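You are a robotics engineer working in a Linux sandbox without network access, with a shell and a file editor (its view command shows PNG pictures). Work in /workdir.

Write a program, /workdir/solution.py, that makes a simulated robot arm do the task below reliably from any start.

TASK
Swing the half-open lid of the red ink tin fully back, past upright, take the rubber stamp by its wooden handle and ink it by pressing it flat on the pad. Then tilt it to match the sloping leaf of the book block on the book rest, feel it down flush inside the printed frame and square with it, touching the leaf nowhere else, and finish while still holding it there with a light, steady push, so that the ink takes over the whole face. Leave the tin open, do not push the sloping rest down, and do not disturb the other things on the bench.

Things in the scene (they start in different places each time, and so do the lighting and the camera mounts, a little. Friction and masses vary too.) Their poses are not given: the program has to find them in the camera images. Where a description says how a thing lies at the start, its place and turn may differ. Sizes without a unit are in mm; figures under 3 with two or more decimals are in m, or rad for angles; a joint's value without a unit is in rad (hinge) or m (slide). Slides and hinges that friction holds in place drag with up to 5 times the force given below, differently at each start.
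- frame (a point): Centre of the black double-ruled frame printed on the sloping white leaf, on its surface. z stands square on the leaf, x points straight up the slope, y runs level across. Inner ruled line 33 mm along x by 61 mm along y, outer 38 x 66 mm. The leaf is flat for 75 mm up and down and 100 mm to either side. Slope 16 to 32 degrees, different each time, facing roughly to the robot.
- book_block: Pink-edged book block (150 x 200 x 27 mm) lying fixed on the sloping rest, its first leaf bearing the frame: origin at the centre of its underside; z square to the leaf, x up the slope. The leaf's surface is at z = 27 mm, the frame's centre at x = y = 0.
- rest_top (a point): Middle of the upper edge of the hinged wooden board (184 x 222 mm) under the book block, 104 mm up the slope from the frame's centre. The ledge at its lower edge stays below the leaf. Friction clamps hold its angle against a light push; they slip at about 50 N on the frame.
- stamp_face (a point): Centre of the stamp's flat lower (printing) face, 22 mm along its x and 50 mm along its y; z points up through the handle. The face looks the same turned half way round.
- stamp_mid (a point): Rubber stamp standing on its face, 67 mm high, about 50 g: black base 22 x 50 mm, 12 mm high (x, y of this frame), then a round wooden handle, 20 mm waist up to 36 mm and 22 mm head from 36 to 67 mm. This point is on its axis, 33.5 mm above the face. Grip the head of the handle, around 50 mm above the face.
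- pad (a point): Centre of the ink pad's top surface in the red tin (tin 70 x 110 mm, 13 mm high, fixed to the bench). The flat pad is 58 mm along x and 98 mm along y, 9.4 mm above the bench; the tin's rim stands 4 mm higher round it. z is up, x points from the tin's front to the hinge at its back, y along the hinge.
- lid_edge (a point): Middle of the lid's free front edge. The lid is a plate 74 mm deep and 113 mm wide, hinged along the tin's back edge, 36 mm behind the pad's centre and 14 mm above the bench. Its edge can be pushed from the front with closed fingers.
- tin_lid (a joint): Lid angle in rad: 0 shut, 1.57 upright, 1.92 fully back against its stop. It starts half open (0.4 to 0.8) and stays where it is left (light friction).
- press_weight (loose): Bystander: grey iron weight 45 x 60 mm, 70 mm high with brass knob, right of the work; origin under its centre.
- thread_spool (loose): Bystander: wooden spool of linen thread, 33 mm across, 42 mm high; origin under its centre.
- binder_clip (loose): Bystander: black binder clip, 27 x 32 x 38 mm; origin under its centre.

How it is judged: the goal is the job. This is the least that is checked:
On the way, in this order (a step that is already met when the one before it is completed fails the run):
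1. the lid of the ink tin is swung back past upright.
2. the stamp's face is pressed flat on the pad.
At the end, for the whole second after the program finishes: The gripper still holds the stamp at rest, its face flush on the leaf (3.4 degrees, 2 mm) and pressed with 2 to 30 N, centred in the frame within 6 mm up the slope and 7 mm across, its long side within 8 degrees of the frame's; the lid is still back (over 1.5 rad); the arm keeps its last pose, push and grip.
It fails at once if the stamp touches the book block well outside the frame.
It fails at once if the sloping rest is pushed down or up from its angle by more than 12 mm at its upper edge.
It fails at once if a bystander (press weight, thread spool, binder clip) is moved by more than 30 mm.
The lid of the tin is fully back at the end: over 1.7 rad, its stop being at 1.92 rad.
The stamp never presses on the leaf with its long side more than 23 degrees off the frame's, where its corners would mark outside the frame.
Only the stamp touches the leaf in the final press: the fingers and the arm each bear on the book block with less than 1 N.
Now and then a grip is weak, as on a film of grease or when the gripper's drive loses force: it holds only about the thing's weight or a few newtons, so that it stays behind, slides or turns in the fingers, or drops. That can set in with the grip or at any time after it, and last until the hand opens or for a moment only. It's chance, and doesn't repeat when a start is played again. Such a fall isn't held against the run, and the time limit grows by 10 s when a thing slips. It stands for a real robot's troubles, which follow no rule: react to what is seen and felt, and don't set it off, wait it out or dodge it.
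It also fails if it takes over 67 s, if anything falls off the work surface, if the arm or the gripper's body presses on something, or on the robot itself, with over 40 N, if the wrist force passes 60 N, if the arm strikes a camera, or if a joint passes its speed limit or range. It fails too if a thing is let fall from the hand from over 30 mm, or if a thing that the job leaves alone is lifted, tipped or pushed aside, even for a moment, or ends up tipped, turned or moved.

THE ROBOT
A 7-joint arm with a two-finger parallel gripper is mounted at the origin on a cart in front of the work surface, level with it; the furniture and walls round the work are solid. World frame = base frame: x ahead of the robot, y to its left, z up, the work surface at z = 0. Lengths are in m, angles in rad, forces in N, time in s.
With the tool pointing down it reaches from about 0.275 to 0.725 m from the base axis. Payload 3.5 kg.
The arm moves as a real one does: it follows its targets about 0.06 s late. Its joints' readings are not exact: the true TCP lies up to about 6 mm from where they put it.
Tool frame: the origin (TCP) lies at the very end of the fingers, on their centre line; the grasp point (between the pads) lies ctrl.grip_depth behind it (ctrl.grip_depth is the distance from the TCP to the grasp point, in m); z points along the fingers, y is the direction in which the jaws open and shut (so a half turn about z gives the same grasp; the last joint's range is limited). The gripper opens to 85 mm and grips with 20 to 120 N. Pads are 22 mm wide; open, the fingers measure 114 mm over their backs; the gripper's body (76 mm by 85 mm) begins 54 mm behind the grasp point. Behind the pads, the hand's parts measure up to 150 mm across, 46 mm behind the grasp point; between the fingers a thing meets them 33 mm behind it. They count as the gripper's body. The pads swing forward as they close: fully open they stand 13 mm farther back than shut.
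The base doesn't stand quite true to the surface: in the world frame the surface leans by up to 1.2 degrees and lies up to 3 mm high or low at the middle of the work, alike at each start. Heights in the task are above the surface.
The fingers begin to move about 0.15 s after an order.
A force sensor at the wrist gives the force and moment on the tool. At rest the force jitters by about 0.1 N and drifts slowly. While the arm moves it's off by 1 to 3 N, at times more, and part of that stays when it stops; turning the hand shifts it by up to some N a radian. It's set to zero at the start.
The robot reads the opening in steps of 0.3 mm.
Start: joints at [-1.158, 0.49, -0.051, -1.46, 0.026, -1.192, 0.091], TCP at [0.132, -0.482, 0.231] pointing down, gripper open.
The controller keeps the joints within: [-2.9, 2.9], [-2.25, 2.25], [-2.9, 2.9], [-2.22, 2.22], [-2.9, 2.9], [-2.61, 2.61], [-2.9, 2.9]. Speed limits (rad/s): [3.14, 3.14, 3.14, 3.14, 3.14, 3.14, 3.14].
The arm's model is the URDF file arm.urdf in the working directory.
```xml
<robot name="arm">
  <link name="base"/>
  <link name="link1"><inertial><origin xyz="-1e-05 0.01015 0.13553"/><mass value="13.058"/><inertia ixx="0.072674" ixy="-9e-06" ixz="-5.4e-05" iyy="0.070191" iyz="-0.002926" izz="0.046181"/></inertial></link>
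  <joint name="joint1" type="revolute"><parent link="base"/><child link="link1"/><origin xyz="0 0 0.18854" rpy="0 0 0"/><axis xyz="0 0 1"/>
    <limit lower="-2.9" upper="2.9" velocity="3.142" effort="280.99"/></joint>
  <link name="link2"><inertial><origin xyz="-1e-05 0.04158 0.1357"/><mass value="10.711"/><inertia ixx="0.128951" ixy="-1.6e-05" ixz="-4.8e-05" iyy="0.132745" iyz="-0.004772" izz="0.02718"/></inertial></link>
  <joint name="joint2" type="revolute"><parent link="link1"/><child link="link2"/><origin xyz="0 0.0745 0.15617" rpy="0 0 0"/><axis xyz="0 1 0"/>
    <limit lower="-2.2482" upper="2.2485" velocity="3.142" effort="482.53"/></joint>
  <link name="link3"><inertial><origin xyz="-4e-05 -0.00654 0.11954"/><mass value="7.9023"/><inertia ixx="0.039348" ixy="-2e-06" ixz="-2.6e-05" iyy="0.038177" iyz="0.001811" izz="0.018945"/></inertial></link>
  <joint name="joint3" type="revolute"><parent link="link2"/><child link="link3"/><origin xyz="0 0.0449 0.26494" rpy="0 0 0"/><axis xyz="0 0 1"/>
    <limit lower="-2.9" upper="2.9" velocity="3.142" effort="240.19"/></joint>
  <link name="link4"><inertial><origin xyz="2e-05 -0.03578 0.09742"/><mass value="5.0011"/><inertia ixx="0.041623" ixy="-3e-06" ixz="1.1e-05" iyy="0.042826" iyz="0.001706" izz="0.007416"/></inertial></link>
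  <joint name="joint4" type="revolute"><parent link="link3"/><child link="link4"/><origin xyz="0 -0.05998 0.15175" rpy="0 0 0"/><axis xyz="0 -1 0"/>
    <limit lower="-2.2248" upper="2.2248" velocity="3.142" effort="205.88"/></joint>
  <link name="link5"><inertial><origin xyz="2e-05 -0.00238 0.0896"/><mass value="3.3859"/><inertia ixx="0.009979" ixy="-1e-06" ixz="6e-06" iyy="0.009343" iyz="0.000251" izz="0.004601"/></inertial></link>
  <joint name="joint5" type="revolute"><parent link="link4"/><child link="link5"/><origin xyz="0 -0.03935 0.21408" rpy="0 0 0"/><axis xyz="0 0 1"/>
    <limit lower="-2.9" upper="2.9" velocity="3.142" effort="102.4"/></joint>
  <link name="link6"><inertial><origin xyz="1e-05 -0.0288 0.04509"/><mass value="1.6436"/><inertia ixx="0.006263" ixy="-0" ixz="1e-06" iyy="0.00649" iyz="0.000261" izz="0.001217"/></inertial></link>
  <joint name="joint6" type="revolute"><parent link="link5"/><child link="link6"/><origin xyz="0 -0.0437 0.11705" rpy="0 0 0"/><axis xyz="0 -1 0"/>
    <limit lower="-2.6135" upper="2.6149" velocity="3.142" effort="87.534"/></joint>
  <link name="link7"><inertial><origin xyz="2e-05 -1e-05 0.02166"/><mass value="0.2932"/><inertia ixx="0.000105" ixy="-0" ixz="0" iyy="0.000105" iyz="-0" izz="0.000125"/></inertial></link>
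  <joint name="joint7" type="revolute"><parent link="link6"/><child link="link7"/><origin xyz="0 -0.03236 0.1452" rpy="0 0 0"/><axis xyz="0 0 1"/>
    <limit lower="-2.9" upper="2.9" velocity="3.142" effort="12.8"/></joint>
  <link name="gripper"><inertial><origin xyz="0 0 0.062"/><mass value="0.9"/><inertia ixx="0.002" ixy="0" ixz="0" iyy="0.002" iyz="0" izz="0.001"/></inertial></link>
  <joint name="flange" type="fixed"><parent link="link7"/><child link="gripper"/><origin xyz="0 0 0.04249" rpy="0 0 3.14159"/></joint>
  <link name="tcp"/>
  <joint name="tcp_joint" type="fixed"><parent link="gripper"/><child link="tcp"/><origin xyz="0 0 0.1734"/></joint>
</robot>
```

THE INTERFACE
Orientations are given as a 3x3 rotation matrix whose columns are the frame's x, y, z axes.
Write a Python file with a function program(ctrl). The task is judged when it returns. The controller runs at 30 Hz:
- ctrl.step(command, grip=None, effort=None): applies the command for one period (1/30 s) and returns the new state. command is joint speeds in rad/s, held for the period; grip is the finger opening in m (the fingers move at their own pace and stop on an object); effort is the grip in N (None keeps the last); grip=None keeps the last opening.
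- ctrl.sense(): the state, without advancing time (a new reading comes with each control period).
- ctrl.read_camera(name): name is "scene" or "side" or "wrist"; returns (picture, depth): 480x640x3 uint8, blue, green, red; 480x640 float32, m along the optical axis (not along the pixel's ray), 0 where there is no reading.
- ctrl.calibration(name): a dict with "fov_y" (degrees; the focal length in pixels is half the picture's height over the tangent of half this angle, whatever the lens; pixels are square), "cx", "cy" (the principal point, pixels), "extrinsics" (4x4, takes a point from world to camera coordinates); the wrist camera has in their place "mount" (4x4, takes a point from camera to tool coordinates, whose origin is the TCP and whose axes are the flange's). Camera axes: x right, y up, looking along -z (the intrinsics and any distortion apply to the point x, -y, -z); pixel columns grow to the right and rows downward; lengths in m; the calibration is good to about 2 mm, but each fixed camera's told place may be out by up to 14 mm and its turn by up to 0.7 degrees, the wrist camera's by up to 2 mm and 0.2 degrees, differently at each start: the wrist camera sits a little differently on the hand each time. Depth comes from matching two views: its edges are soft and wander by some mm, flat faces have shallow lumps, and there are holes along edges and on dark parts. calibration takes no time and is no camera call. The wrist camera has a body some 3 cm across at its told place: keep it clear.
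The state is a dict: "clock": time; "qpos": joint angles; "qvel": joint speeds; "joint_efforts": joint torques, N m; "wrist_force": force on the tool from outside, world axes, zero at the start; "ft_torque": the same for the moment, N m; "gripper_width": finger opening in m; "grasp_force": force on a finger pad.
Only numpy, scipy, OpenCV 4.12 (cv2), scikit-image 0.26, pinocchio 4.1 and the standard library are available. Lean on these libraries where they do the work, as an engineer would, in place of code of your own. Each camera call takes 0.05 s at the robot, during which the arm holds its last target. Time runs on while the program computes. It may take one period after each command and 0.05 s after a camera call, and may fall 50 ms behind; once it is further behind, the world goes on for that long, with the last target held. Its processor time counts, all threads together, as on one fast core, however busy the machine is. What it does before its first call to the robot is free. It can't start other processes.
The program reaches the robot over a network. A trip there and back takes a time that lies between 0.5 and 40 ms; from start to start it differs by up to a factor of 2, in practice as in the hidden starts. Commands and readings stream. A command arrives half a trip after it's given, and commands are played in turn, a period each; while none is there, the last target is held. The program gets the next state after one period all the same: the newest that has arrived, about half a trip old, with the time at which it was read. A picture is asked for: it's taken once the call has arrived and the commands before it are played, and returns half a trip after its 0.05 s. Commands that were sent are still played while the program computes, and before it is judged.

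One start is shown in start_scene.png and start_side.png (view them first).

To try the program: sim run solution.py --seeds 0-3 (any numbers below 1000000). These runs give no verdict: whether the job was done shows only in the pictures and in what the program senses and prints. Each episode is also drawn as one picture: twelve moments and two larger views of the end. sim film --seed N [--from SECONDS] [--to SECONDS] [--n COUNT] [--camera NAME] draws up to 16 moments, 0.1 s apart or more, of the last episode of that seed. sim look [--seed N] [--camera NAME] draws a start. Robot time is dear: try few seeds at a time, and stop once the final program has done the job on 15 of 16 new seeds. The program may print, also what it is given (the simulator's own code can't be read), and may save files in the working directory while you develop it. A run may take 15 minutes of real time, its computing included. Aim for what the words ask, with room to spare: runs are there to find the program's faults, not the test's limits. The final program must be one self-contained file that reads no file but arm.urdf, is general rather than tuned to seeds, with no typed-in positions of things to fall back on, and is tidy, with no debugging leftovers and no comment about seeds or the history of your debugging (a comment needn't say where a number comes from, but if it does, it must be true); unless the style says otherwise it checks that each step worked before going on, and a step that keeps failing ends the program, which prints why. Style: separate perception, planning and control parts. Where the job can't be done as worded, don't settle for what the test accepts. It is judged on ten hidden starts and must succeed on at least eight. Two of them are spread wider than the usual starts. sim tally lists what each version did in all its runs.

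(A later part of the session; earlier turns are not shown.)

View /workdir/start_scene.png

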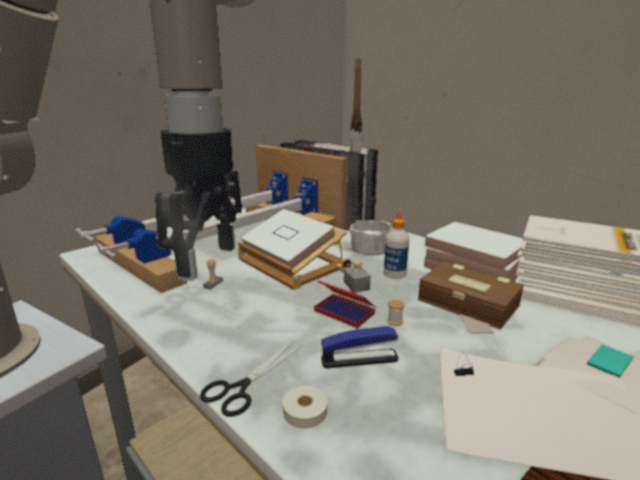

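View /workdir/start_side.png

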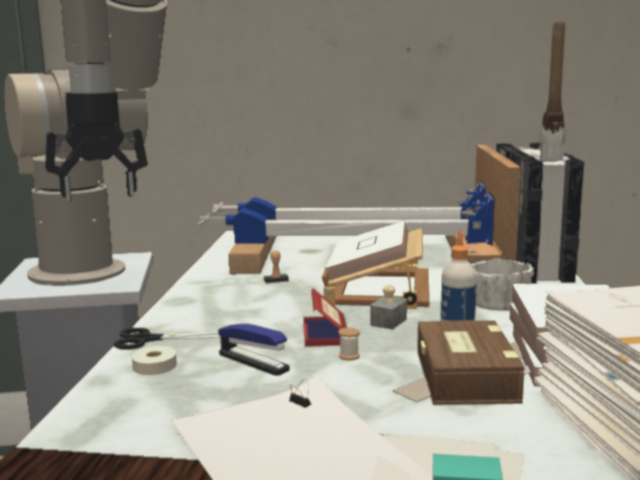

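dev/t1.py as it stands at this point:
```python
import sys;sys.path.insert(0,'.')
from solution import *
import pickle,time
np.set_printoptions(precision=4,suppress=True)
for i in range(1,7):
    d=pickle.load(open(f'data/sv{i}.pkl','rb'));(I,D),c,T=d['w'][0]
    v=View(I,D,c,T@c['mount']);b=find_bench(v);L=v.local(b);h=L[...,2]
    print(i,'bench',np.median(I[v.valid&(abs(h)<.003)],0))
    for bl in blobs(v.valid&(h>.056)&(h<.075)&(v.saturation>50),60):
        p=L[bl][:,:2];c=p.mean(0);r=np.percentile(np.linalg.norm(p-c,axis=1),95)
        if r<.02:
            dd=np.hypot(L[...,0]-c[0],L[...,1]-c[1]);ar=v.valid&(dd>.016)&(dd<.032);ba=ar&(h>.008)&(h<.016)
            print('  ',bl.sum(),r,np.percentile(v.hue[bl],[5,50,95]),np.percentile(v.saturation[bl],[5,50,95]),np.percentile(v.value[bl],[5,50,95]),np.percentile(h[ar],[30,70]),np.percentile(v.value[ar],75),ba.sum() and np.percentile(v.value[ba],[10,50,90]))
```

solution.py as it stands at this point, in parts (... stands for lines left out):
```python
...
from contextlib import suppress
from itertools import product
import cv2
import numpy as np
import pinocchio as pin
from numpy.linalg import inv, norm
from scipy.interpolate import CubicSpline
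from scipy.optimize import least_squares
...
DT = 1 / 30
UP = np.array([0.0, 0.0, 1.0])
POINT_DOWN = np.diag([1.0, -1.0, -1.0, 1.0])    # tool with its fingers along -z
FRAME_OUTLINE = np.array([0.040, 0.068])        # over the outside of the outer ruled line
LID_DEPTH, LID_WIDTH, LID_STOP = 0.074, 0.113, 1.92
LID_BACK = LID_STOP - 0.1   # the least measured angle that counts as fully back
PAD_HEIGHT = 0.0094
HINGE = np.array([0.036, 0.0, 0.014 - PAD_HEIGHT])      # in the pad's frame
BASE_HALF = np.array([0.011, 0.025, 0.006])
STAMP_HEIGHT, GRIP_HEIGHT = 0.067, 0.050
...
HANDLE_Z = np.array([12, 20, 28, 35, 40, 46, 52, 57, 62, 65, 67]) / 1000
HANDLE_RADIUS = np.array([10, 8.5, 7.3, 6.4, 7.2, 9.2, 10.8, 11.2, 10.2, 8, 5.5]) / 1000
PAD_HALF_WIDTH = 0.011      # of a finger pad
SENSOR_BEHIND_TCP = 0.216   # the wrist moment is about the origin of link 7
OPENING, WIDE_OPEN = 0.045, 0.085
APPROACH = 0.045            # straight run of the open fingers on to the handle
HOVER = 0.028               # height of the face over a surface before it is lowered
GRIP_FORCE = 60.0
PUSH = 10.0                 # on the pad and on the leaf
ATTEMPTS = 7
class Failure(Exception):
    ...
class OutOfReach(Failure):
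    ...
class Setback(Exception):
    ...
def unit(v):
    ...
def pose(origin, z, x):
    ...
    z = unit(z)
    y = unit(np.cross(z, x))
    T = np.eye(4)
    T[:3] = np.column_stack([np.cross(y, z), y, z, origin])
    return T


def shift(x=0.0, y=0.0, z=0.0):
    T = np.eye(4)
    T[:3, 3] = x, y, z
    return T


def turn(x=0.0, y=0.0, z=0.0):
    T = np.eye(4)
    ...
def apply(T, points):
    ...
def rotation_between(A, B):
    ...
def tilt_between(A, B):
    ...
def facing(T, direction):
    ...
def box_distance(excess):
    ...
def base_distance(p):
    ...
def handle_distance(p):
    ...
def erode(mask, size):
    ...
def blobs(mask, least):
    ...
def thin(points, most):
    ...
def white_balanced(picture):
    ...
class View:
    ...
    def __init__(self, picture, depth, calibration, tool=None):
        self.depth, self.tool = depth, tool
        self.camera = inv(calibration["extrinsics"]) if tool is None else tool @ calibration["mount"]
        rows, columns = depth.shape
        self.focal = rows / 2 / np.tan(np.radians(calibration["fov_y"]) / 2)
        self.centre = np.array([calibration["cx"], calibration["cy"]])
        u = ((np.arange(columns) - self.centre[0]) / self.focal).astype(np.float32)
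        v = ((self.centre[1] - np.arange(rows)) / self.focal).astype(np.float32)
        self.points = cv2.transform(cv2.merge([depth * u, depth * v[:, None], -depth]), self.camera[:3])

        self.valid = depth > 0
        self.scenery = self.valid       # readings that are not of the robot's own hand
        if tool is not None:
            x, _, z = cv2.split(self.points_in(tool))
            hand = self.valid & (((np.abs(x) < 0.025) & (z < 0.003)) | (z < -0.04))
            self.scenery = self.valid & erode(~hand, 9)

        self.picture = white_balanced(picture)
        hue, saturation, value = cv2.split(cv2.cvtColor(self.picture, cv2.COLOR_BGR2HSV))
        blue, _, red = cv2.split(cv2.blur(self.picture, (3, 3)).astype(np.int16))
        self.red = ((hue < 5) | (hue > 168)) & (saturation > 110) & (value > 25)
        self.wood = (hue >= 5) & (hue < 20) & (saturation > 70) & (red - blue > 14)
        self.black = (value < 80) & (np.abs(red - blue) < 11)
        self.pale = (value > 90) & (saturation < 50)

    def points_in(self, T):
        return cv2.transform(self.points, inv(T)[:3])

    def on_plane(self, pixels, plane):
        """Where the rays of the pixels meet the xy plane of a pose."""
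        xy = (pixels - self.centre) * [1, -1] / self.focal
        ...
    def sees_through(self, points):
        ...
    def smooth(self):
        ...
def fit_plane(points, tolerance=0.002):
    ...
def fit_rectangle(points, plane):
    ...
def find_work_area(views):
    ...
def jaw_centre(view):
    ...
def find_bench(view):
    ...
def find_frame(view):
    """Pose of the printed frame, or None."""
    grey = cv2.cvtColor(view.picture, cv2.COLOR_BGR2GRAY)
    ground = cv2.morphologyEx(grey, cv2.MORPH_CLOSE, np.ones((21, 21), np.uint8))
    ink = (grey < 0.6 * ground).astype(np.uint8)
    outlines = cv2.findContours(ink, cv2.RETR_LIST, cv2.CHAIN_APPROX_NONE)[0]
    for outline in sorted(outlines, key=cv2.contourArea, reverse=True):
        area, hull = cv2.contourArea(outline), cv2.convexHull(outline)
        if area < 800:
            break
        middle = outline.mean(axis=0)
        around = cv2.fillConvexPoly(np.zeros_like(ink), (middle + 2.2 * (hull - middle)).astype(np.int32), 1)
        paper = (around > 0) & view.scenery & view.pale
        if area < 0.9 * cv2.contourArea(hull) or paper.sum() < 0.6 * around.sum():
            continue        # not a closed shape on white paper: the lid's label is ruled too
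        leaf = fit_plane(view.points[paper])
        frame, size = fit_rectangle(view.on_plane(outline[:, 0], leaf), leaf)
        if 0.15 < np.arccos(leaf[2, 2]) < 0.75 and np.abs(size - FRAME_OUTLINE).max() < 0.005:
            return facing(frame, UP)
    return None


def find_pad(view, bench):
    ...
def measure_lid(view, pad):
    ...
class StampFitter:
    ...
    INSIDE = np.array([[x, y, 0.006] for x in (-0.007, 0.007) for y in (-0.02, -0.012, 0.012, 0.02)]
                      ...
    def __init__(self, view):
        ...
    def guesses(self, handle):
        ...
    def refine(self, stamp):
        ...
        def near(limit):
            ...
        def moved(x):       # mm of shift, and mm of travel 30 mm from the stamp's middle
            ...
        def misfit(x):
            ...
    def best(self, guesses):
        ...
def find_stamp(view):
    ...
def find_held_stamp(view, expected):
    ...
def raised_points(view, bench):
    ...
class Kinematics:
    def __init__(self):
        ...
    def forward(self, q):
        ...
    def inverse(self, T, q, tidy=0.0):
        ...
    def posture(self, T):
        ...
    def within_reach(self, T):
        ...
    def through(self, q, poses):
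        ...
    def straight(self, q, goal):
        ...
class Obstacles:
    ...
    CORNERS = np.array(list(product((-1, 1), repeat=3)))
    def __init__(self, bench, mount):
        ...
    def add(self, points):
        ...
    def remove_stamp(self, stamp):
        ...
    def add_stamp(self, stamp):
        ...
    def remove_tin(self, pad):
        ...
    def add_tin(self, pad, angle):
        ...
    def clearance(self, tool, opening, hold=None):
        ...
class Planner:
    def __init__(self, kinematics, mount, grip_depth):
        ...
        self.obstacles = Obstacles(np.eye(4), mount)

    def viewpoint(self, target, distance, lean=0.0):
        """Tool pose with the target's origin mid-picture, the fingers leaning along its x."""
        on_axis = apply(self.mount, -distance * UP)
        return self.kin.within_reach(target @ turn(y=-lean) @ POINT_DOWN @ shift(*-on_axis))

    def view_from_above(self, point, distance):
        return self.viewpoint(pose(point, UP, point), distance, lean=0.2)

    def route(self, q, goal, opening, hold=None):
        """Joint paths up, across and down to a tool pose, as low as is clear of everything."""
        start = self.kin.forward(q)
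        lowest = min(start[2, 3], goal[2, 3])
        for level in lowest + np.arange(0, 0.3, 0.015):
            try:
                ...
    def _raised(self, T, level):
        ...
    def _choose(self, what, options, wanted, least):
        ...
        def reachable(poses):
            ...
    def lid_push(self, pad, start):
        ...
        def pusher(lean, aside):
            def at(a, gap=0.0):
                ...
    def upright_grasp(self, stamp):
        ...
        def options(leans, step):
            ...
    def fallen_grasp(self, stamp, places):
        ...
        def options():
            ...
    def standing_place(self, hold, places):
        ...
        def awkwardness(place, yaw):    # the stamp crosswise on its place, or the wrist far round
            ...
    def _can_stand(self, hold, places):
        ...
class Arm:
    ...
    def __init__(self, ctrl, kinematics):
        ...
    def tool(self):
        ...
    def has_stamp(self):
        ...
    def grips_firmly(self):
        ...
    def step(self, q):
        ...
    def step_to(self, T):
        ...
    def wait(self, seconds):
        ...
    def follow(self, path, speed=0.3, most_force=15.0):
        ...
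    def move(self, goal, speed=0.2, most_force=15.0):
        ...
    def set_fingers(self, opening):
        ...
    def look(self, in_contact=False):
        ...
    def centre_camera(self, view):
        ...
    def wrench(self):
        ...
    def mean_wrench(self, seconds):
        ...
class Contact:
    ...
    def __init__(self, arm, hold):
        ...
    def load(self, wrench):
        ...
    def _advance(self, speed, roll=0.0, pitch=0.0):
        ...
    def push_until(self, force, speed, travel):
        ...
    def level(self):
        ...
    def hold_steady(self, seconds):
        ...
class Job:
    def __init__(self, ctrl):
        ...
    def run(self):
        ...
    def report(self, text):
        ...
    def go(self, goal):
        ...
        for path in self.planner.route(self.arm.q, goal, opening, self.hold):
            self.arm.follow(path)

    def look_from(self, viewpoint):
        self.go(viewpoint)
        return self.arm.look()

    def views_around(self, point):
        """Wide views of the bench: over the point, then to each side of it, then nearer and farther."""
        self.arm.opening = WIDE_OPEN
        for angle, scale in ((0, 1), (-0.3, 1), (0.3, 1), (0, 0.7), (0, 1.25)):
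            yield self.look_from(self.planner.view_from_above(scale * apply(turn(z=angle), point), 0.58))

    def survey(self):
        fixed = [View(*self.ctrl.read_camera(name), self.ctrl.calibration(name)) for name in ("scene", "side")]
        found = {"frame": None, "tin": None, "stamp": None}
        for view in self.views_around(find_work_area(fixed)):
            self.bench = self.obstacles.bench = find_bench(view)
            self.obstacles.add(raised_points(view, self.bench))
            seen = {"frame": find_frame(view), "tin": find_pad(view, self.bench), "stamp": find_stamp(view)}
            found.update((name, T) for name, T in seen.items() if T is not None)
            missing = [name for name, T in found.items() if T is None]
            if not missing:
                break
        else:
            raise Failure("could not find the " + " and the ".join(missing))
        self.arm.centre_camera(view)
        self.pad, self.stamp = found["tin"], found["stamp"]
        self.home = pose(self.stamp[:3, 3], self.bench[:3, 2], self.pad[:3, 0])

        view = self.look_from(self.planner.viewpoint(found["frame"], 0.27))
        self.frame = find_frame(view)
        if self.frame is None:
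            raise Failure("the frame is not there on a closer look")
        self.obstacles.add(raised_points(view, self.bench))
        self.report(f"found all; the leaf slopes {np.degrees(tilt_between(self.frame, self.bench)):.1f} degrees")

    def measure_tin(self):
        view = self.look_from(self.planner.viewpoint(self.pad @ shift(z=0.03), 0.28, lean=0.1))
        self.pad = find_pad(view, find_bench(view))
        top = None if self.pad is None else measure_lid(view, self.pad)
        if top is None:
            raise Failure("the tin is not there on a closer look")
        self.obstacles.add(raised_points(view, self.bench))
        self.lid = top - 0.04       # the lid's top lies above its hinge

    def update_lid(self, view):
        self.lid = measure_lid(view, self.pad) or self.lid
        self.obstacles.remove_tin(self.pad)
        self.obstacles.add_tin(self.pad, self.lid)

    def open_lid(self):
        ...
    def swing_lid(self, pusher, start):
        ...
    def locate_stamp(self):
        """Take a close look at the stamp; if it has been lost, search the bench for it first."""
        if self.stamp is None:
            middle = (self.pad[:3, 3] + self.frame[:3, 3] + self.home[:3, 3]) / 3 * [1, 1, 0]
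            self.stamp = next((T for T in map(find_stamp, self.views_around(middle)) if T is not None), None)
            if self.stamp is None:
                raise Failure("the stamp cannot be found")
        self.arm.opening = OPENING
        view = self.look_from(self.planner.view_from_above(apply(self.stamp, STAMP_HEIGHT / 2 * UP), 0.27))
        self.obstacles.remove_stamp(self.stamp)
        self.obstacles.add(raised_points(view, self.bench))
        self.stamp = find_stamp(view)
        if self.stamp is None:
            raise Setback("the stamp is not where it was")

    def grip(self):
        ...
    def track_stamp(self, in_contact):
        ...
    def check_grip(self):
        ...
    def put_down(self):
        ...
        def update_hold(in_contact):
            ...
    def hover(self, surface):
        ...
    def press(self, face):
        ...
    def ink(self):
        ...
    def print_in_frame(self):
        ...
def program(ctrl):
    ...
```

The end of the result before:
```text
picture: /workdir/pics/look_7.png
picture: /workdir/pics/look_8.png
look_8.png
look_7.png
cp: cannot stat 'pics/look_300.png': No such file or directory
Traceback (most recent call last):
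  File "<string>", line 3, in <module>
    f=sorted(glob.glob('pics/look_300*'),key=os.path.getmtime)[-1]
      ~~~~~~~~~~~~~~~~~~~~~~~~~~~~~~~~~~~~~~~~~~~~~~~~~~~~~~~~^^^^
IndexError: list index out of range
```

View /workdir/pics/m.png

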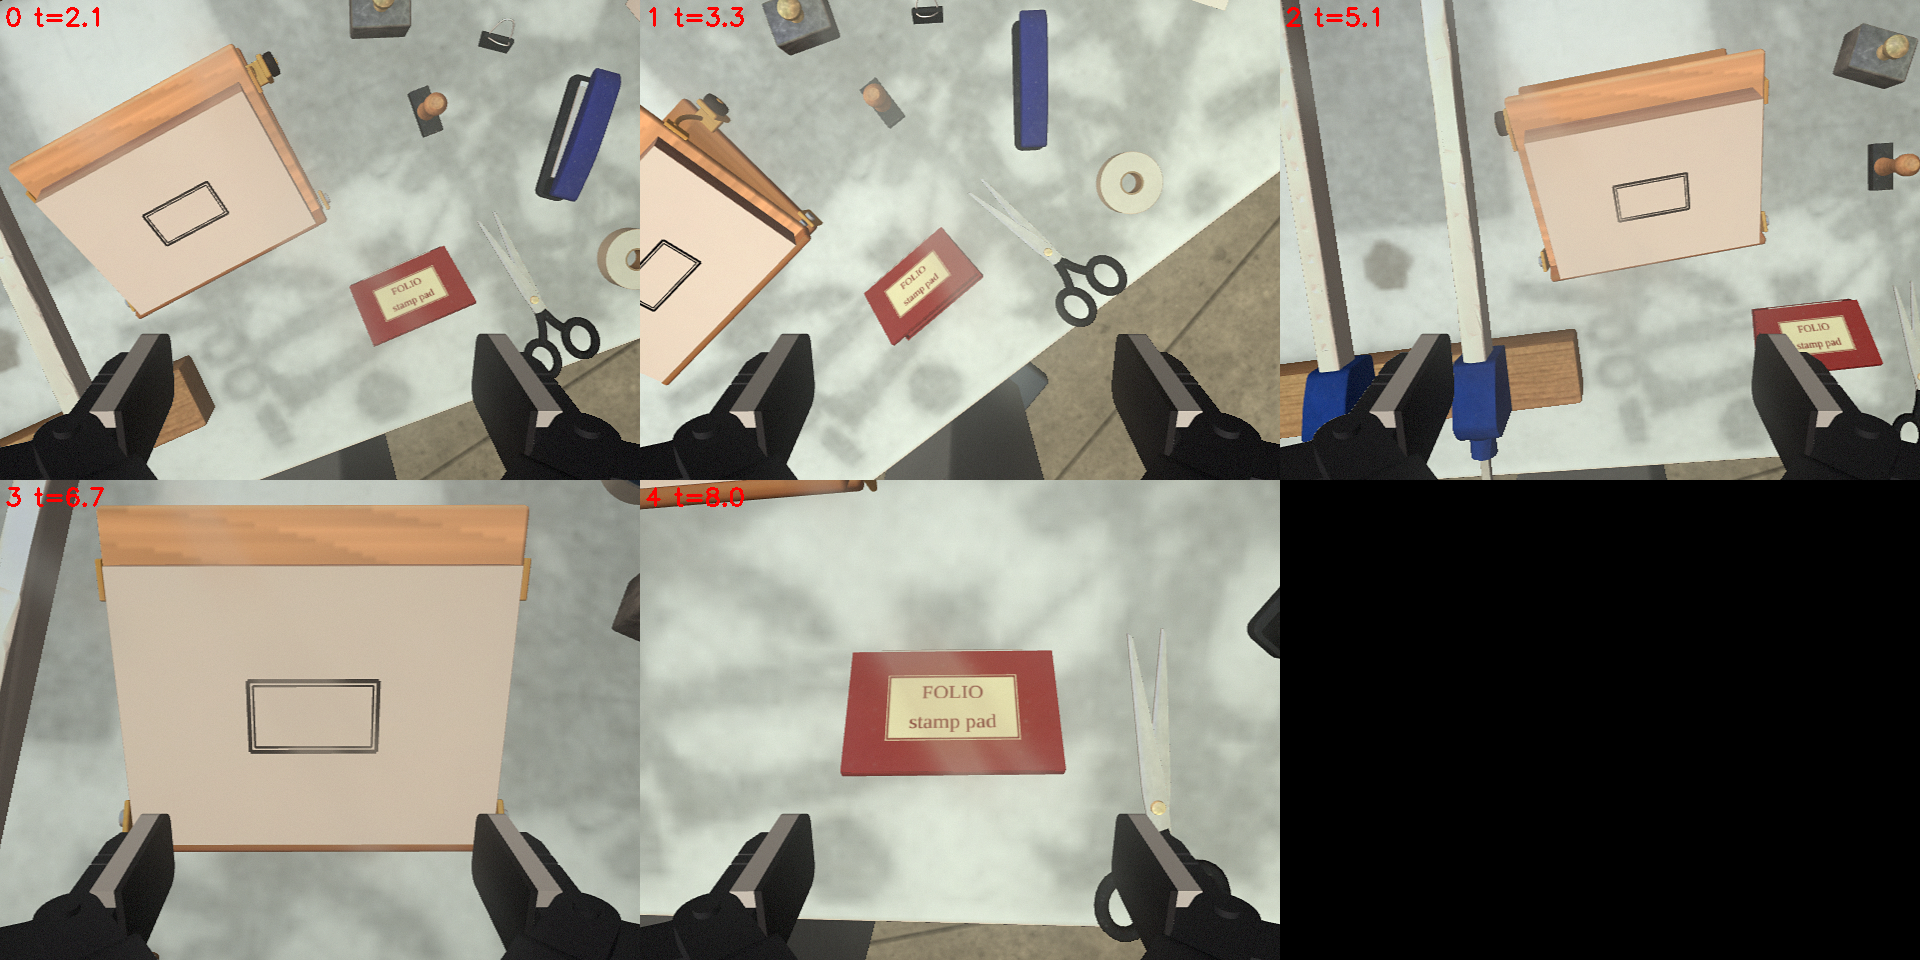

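```bash
cd /workdir; python3 -c "
import cv2,numpy as np
cv2.imwrite('pics/m.png',cv2.resize(np.hstack([cv2.imread('pics/look_7.png'),cv2.imread('pics/look_8.png')]),None,fx=1.5,fy=1.5,interpolation=cv2.INTER_CUBIC))"
```

View /workdir/pics/m.png

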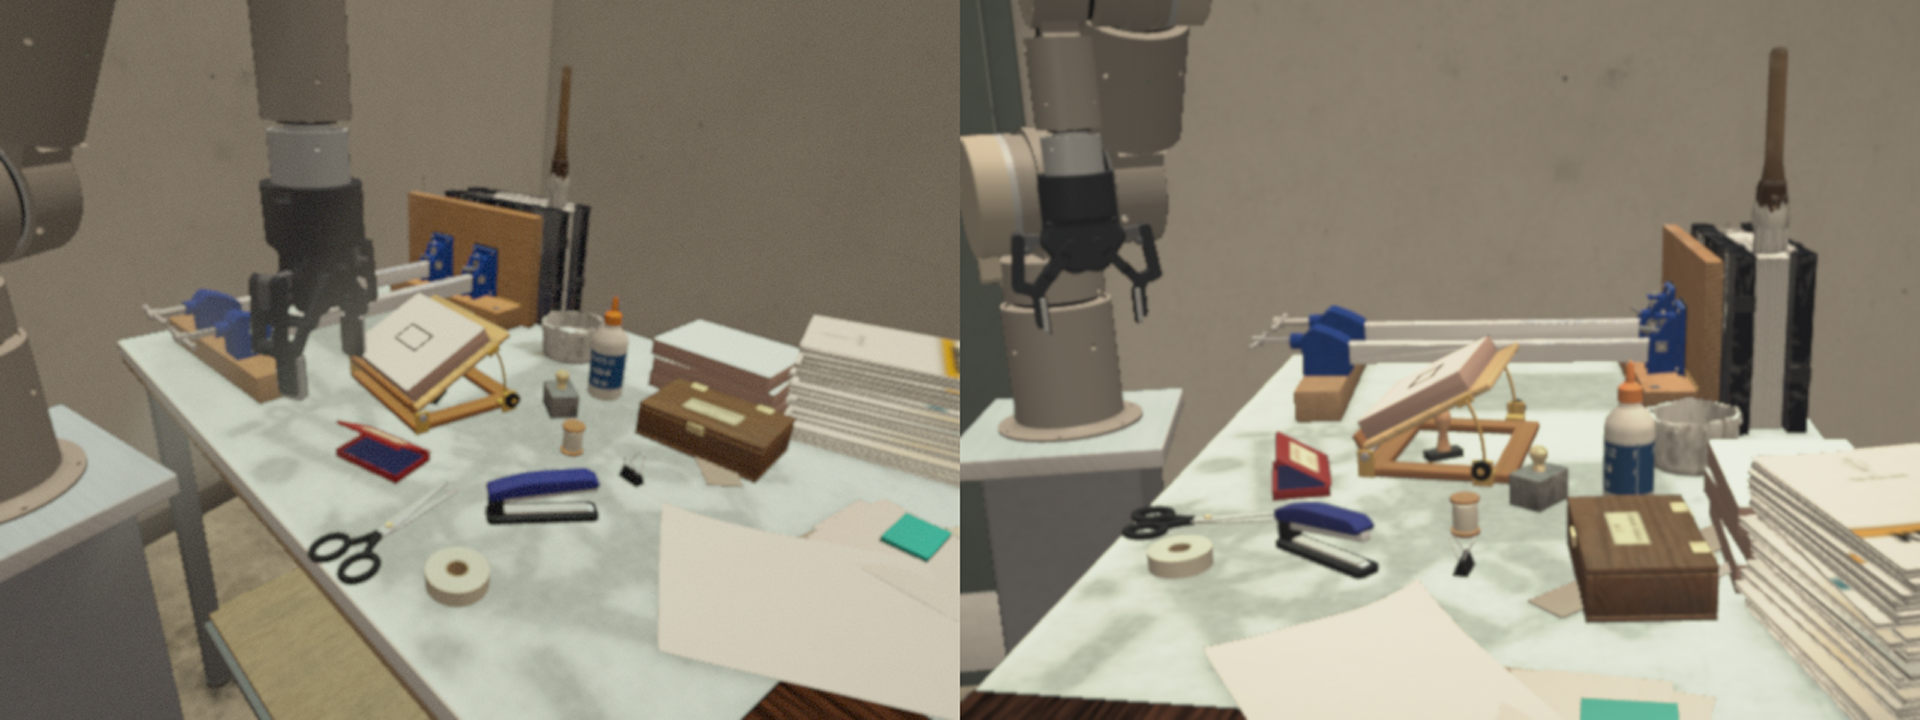

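```bash
cd /workdir; python3 - <<'E'
import subprocess,cv2,numpy as np
T=[]
for s in [208]+list(range(400,439)):
    f=subprocess.run(['sim','look','--seed',str(s),'--camera','side'],capture_output=True,text=True).stdout.split()[-1]
    T.append(cv2.putText(cv2.resize(cv2.imread(f)[200:390,180:480],(384,243)),str(s),(4,18),0,.6,(0,0,255),2))
cv2.imwrite('pics/m.png',np.vstack([np.hstack(T[i:i+5]) for i in range(0,40,5)]))
E
python3 - <<'E'
import sys;sys.path.insert(0,'/workdir')
from solution import *
import pickle
P=pickle.load(open('/workdir/data/r_6204947.pkl','rb'))[1]
V=[View(*p[1],p[2],np.eye(4)) for p in P]
f=lambda x:cv2.resize(x,(480,480),interpolation=cv2.INTER_NEAREST)
cv2.imwrite('/workdir/pics/w.png',np.hstack([f(V[1].picture[60:140,200:280]),f(V[4].picture[120:360,190:430]),f(V[3].picture[130:370,190:430])]))
print(V[1].picture[[112,118,95,100,112],[250,252,235,238,270]]);print(V[4].picture[280,220:420:15]);print(V[3].picture[268:273,250:380:10,1].min(0),V[3].picture[280,250:380:10,1])
E
```

View /workdir/pics/m.png

View /workdir/pics/w.png

```text
[[ 80  79  81]
 [ 81  81  81]
 [ 97 114 137]
 [ 79  87 104]
 [127 126 126]]
[[ 47  45 101]
 [ 49  47 102]
 [ 44  44  99]
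 [ 46  45 100]
 [ 50  52 102]
 [ 62  65 107]
 [ 73  77 112]
 [ 71  75 112]
 [ 68  72 109]
 [ 59  62 106]
 [ 65  66 108]
 [ 66  68 108]
 [ 59  62 106]
 [ 51  52 102]]
[39 35 42 49 60 74 76 75 75 65 59 62 66] [129 129 129 127 128 127 129 128 128 129 129 128 128]
```

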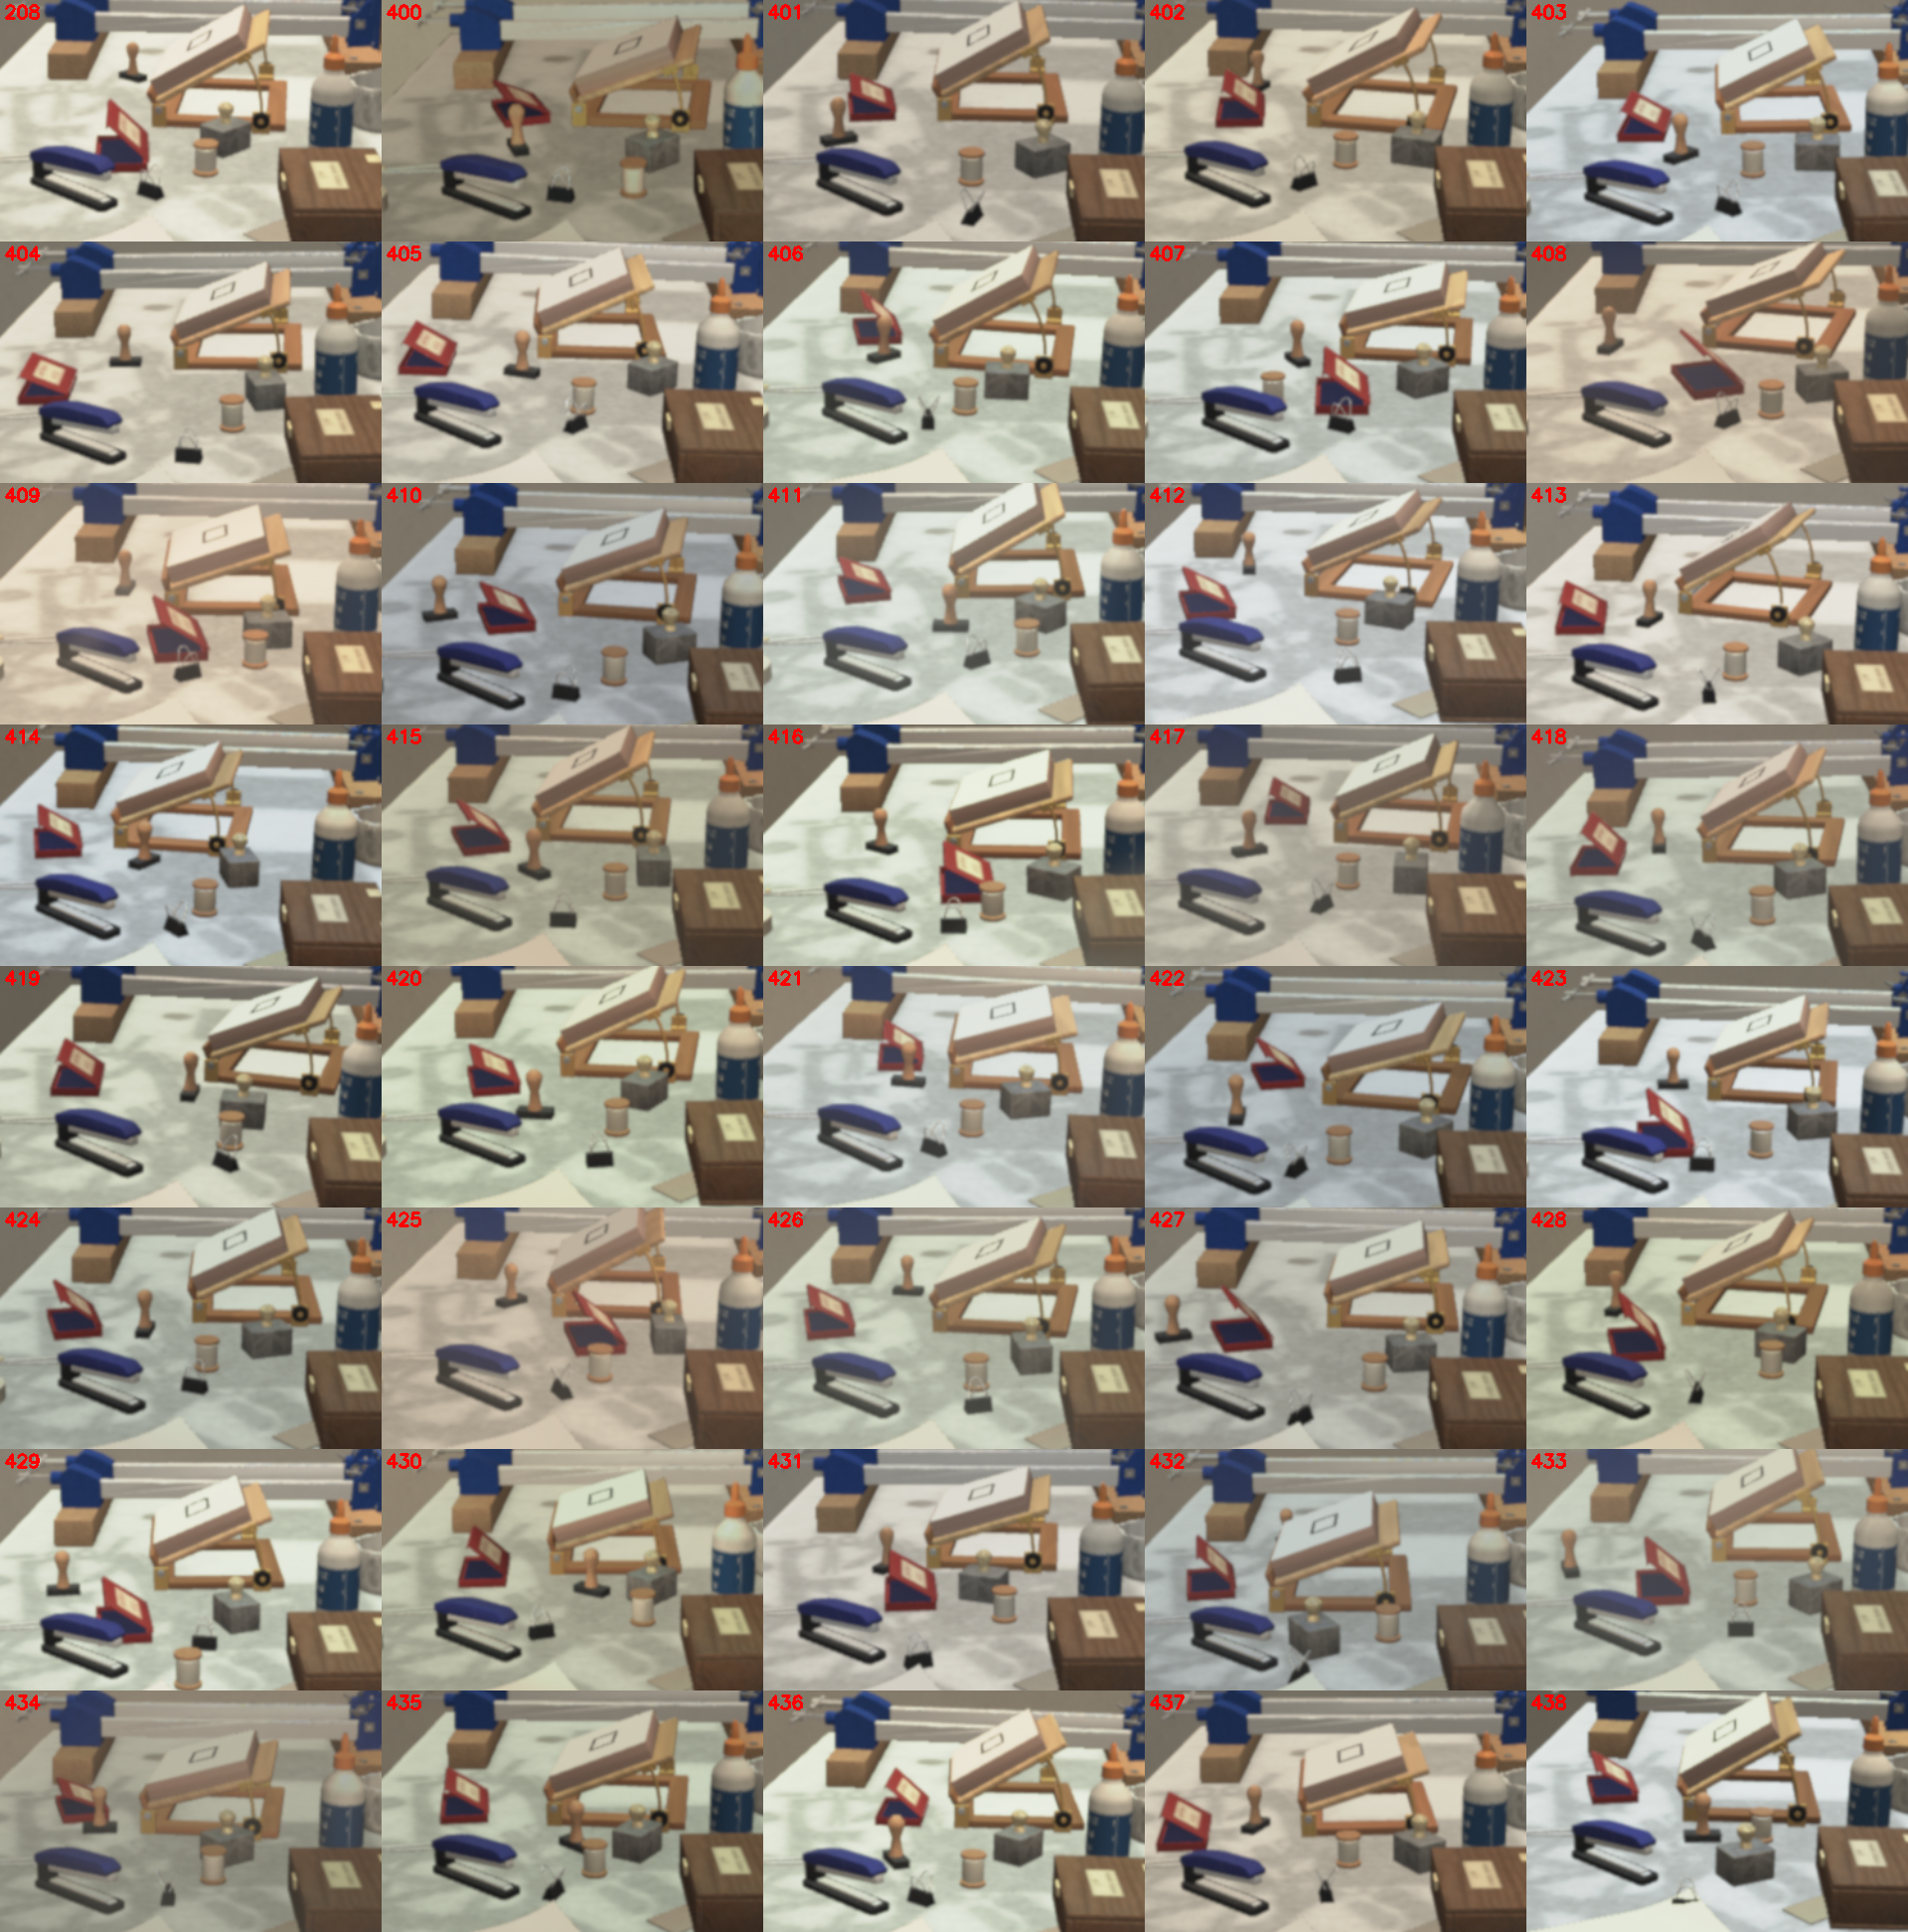

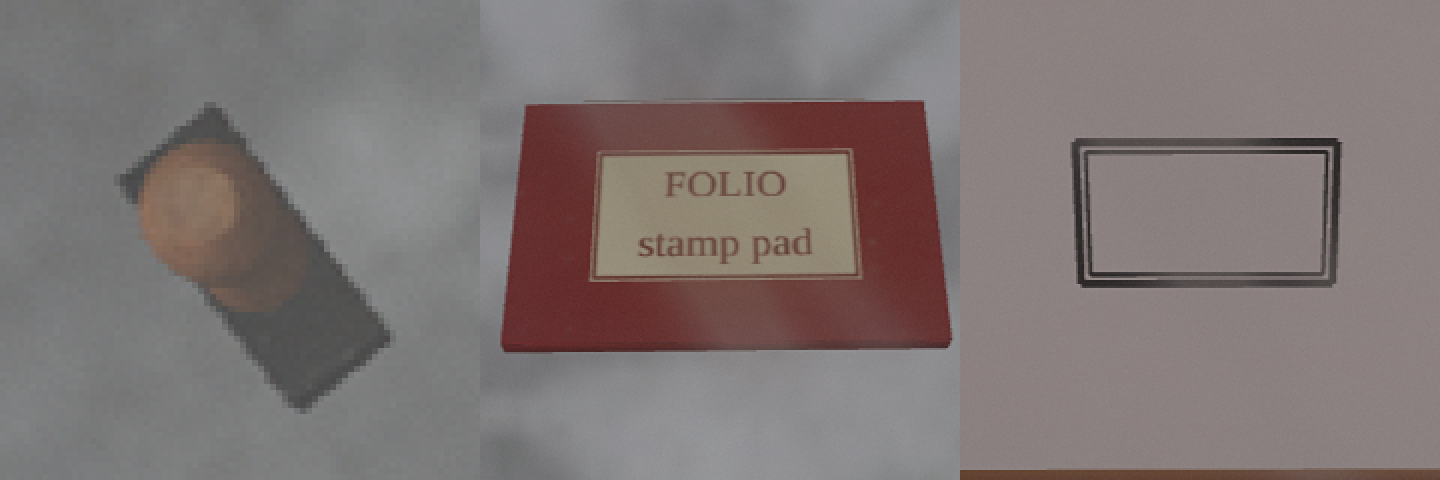

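```bash
cd /workdir; cp solution.py dev/prev.py; python3 - <<'E'
s=open('solution.py').read()
def rep(a,b):
    global s
    assert s.count(a)==1,(s.count(a),a);s=s.replace(a,b)
def between(a,b,new):
    global s
    i=s.index(a);j=s.index(b,i);s=s[:i]+new+s[j:]
between("        self.picture = white_balanced","    def points_in",'''        # Glare or a smear on the lens keeps hues but pales colours, and turns black to grey.
        self.picture = white_balanced(picture)
        hue, saturation, value = cv2.split(cv2.cvtColor(self.picture, cv2.COLOR_BGR2HSV))
        blue, green, red = cv2.split(cv2.blur(self.picture, (3, 3)).astype(np.int16))
        raised = cv2.morphologyEx(depth, cv2.MORPH_BLACKHAT, np.ones((81, 81), np.uint8)) > 0.007
        self.red = ((hue < 6) | (hue > 168)) & (saturation > 55) & (red - green > 16)
        self.wood = (hue >= 6) & (hue < 20) & (saturation > 42) & (red - blue > 13)
        self.black = ((value < 75) | (raised & (value < 105))) & (np.abs(red - blue) < 11)
        self.pale = (value > 90) & (saturation < 70) & ~self.red

''')
rep("grey < 0.6 * ground","grey < 0.8 * ground")
rep('''    def views_around(''','''    def look_closely(self, find, target, distance, lean):
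        """What find makes of a close view of the target, and that view; tried from three places."""
        for aside in (0.0, 0.05, -0.05):
            view = self.look_from(self.planner.viewpoint(target @ shift(y=aside), distance, lean))
            found = find(view)
            if found is not None:
                break
        self.obstacles.add(raised_points(view, self.bench))
        return found, view

    def views_around(''')
between('''        view = self.look_from(self.planner.viewpoint(found["frame"]''','''        self.report(f"found all''','''        self.frame, _ = self.look_closely(find_frame, found["frame"], 0.27, lean=0.0)
        if self.frame is None:
            raise Failure("the frame is not there on a closer look")
''')
between("    def measure_tin","    def update_lid",'''    def measure_tin(self):
        self.pad, view = self.look_closely(lambda view: find_pad(view, find_bench(view)),
                                           self.pad @ shift(z=0.03), 0.28, lean=0.1)
        top = None if self.pad is None else measure_lid(view, self.pad)
        if top is None:
            raise Failure("the tin is not there on a closer look")
        self.lid = top - 0.04       # the lid's top lies above its hinge

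''')
between("        view = self.look_from(self.planner.view_from_above(apply(self.stamp","        if self.stamp is None:\n            raise Setback(\"the stamp is not where",'''        middle = apply(self.stamp, STAMP_HEIGHT / 2 * UP)
        self.stamp, _ = self.look_closely(find_stamp, level_pose(middle), 0.27, lean=0.2)
''')
rep('''    def view_from_above(self, point, distance):
        return self.viewpoint(pose(point, UP, point), distance, lean=0.2)

''','')
rep('''def shift(x=0.0''','''def level_pose(point):
    """Pose at a point with z up and x away from the robot."""
    return pose(point, UP, point)


def shift(x=0.0''')
rep("""            yield self.look_from(self.planner.view_from_above(scale * apply(turn(z=angle), point), 0.58))""","""            target = level_pose(scale * apply(turn(z=angle), point))
            yield self.look_from(self.planner.viewpoint(target, 0.58, lean=0.2))""")
rep("""            raise Failure("could not find the " + " and the ".join(missing))""","""            raise Failure("could not see the " + " and the ".join(missing) + " from above")""")
open('solution.py','w').write(s)
E
cat > dev/veil.py <<'E'
import sys;sys.path.insert(0,'.');sys.path.insert(0,'dev')
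from solution import *
import prev,pickle,glob,time,collections
np.set_printoptions(precision=2,suppress=True,linewidth=200)
K=Kinematics();rng=np.random.default_rng(0);vv,uu=np.mgrid[:480,:640]
def veil(I,a,c):
    t=rng.uniform(0,3.14);d=(uu-c[0])*np.cos(t)+(vv-c[1])*np.sin(t)-rng.uniform(-25,25);m=a*np.exp(-(d/rng.uniform(30,80))**4)[...,None]
    col=np.percentile(I.reshape(-1,3)[::50],65,axis=0);return np.clip(I*(1-m)+m*col,0,255).astype(np.uint8)
def px(v,p):
    q=apply(inv(v.camera),p);return v.centre+v.focal*q[:2]*[1,-1]/-q[2]
R=collections.defaultdict(list);tt=[]
for f in sorted(glob.glob('data/r_*')):
    P=[p for p in pickle.load(open(f,'rb'))[1] if p[0]=='wrist']
    for i,p in enumerate(P):
        T=K.forward(p[3]['qpos']);o=prev.View(*p[1],p[2],T);held=.01<p[3]['gripper_width']<.025;N=T@inv(shift(z=.0313)@POINT_DOWN)
        if held:
            if i%2: continue
            r=prev.find_held_stamp(o,N);J=[('held',r,lambda v:find_held_stamp(v,r@turn(z=.05,y=.03)))]
        else: J=[('frame',prev.find_frame(o),find_frame),('pad',prev.find_pad(o,prev.find_bench(o)),lambda v:find_pad(v,find_bench(v))),('stamp',prev.find_stamp(o),find_stamp)]
        for n,ref,fn in J:
            for a in (0,.4,.55):
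                if ref is None and (a==.4 or n=='held'): continue
                I=veil(p[1][0],a,(320,240) if ref is None else px(o,ref[:3,3]));t=time.process_time();s=fn(View(I,p[1][1],p[2],T));tt.append(time.process_time()-t)
                if ref is None:
                    if s is not None: print('extra',f,i,n,a,s[:3,3]*1e3,s[:3,2])
                elif s is None: R[n,a].append([np.nan]*3)
                else: s=facing(s,ref[:3,0]);R[n,a].append([norm(s[:3,3]-ref[:3,3])*1e3,np.degrees(tilt_between(s,ref)),np.degrees(abs(rotation_between(s,ref)[2]))])
for k in sorted(R): x=np.array(R[k]);print(k,len(x),'miss',np.isnan(x[:,0]).sum(),'median',np.nanmedian(x,0),'max',np.nanmax(x,0))
print(np.mean(tt),max(tt))
for i in range(1,7):
    d=pickle.load(open(f'data/sv{i}.pkl','rb'));print(prev.find_work_area([prev.View(*d[n][0],d[n][1]) for n in('scene','side')]),*[find_work_area([View(veil(d[n][0][0],a,(300,290)),d[n][0][1],d[n][1]) for n in('scene','side')]) for a in (0,.5)])
E
python3 dev/veil.py
```

```text
extra data/r_6071229.pkl 3 pad 0 [ 332.92 -349.35   10.13] [0.01 0.01 1.  ]
extra data/r_6071229.pkl 3 pad 0.55 [ 332.76 -349.25   10.13] [0.01 0.01 1.  ]
extra data/r_6204947.pkl 0 pad 0 [ 313.7  -345.47    8.4 ] [0.01 0.01 1.  ]
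extra data/r_6204947.pkl 0 pad 0.55 [ 313.67 -345.51    8.4 ] [0.01 0.01 1.  ]
extra data/r_6204947.pkl 1 pad 0 [ 312.28 -344.73    7.98] [0.01 0.01 1.  ]
extra data/r_6204947.pkl 1 stamp 0 [ 469.3  -471.48   -2.59] [ 0.01 -0.01  1.  ]
extra data/r_6204947.pkl 1 stamp 0.55 [ 467.43 -472.96   -2.9 ] [0.04 0.01 1.  ]
extra data/r_6204947.pkl 2 frame 0 [ 519.18 -219.43  102.26] [-0.49  0.07  0.87]
extra data/r_6204947.pkl 4 pad 0 [ 311.58 -342.83    8.94] [0.01 0.01 1.  ]
('frame', 0) 23 miss 0 median [0.29 0.05 0.01] max [0.44 0.1  0.42]
('frame', 0.4) 23 miss 0 median [0.21 0.04 0.01] max [0.42 0.12 0.35]
('frame', 0.55) 23 miss 1 median [0.13 0.04 0.02] max [0.41 0.11 0.2 ]
('held', 0) 35 miss 0 median [0.09 0.17 0.05] max [0.29 0.51 1.39]
('held', 0.4) 35 miss 0 median [0.11 0.17 0.08] max [0.72 0.79 1.22]
('held', 0.55) 35 miss 1 median [0.12 0.17 0.1 ] max [0.38 0.44 0.52]
('pad', 0) 38 miss 0 median [0.14 0.   0.02] max [0.8  0.   0.41]
('pad', 0.4) 38 miss 0 median [0.07 0.   0.03] max [1.75 0.   0.65]
('pad', 0.55) 38 miss 10 median [0.14 0.   0.03] max [3.02 0.   0.5 ]
('stamp', 0) 50 miss 3 median [0.13 0.16 0.24] max [0.76 0.47 8.3 ]
('stamp', 0.4) 50 miss 3 median [0.16 0.23 0.31] max [1.13 0.94 8.31]
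('stamp', 0.55) 50 miss 4 median [0.26 0.26 0.54] max [ 2.81  2.43 22.46]
0.049063432123456645 0.20455877900000274
[ 0.49 -0.34  0.  ] [ 0.49 -0.34  0.  ] [ 0.49 -0.35  0.  ]
[ 0.43 -0.31  0.  ] [ 0.43 -0.3   0.  ] [ 0.42 -0.3   0.  ]
[ 0.5  -0.23  0.  ] [ 0.5  -0.24  0.  ] [ 0.49 -0.24  0.  ]
[ 0.5  -0.33  0.  ] [ 0.5  -0.33  0.  ] [ 0.5  -0.33  0.  ]
[ 0.46 -0.3   0.  ] [ 0.46 -0.3   0.  ] [ 0.46 -0.29  0.  ]
[ 0.51 -0.31  0.  ] [ 0.52 -0.3   0.  ] [ 0.51 -0.31  0.  ]
```

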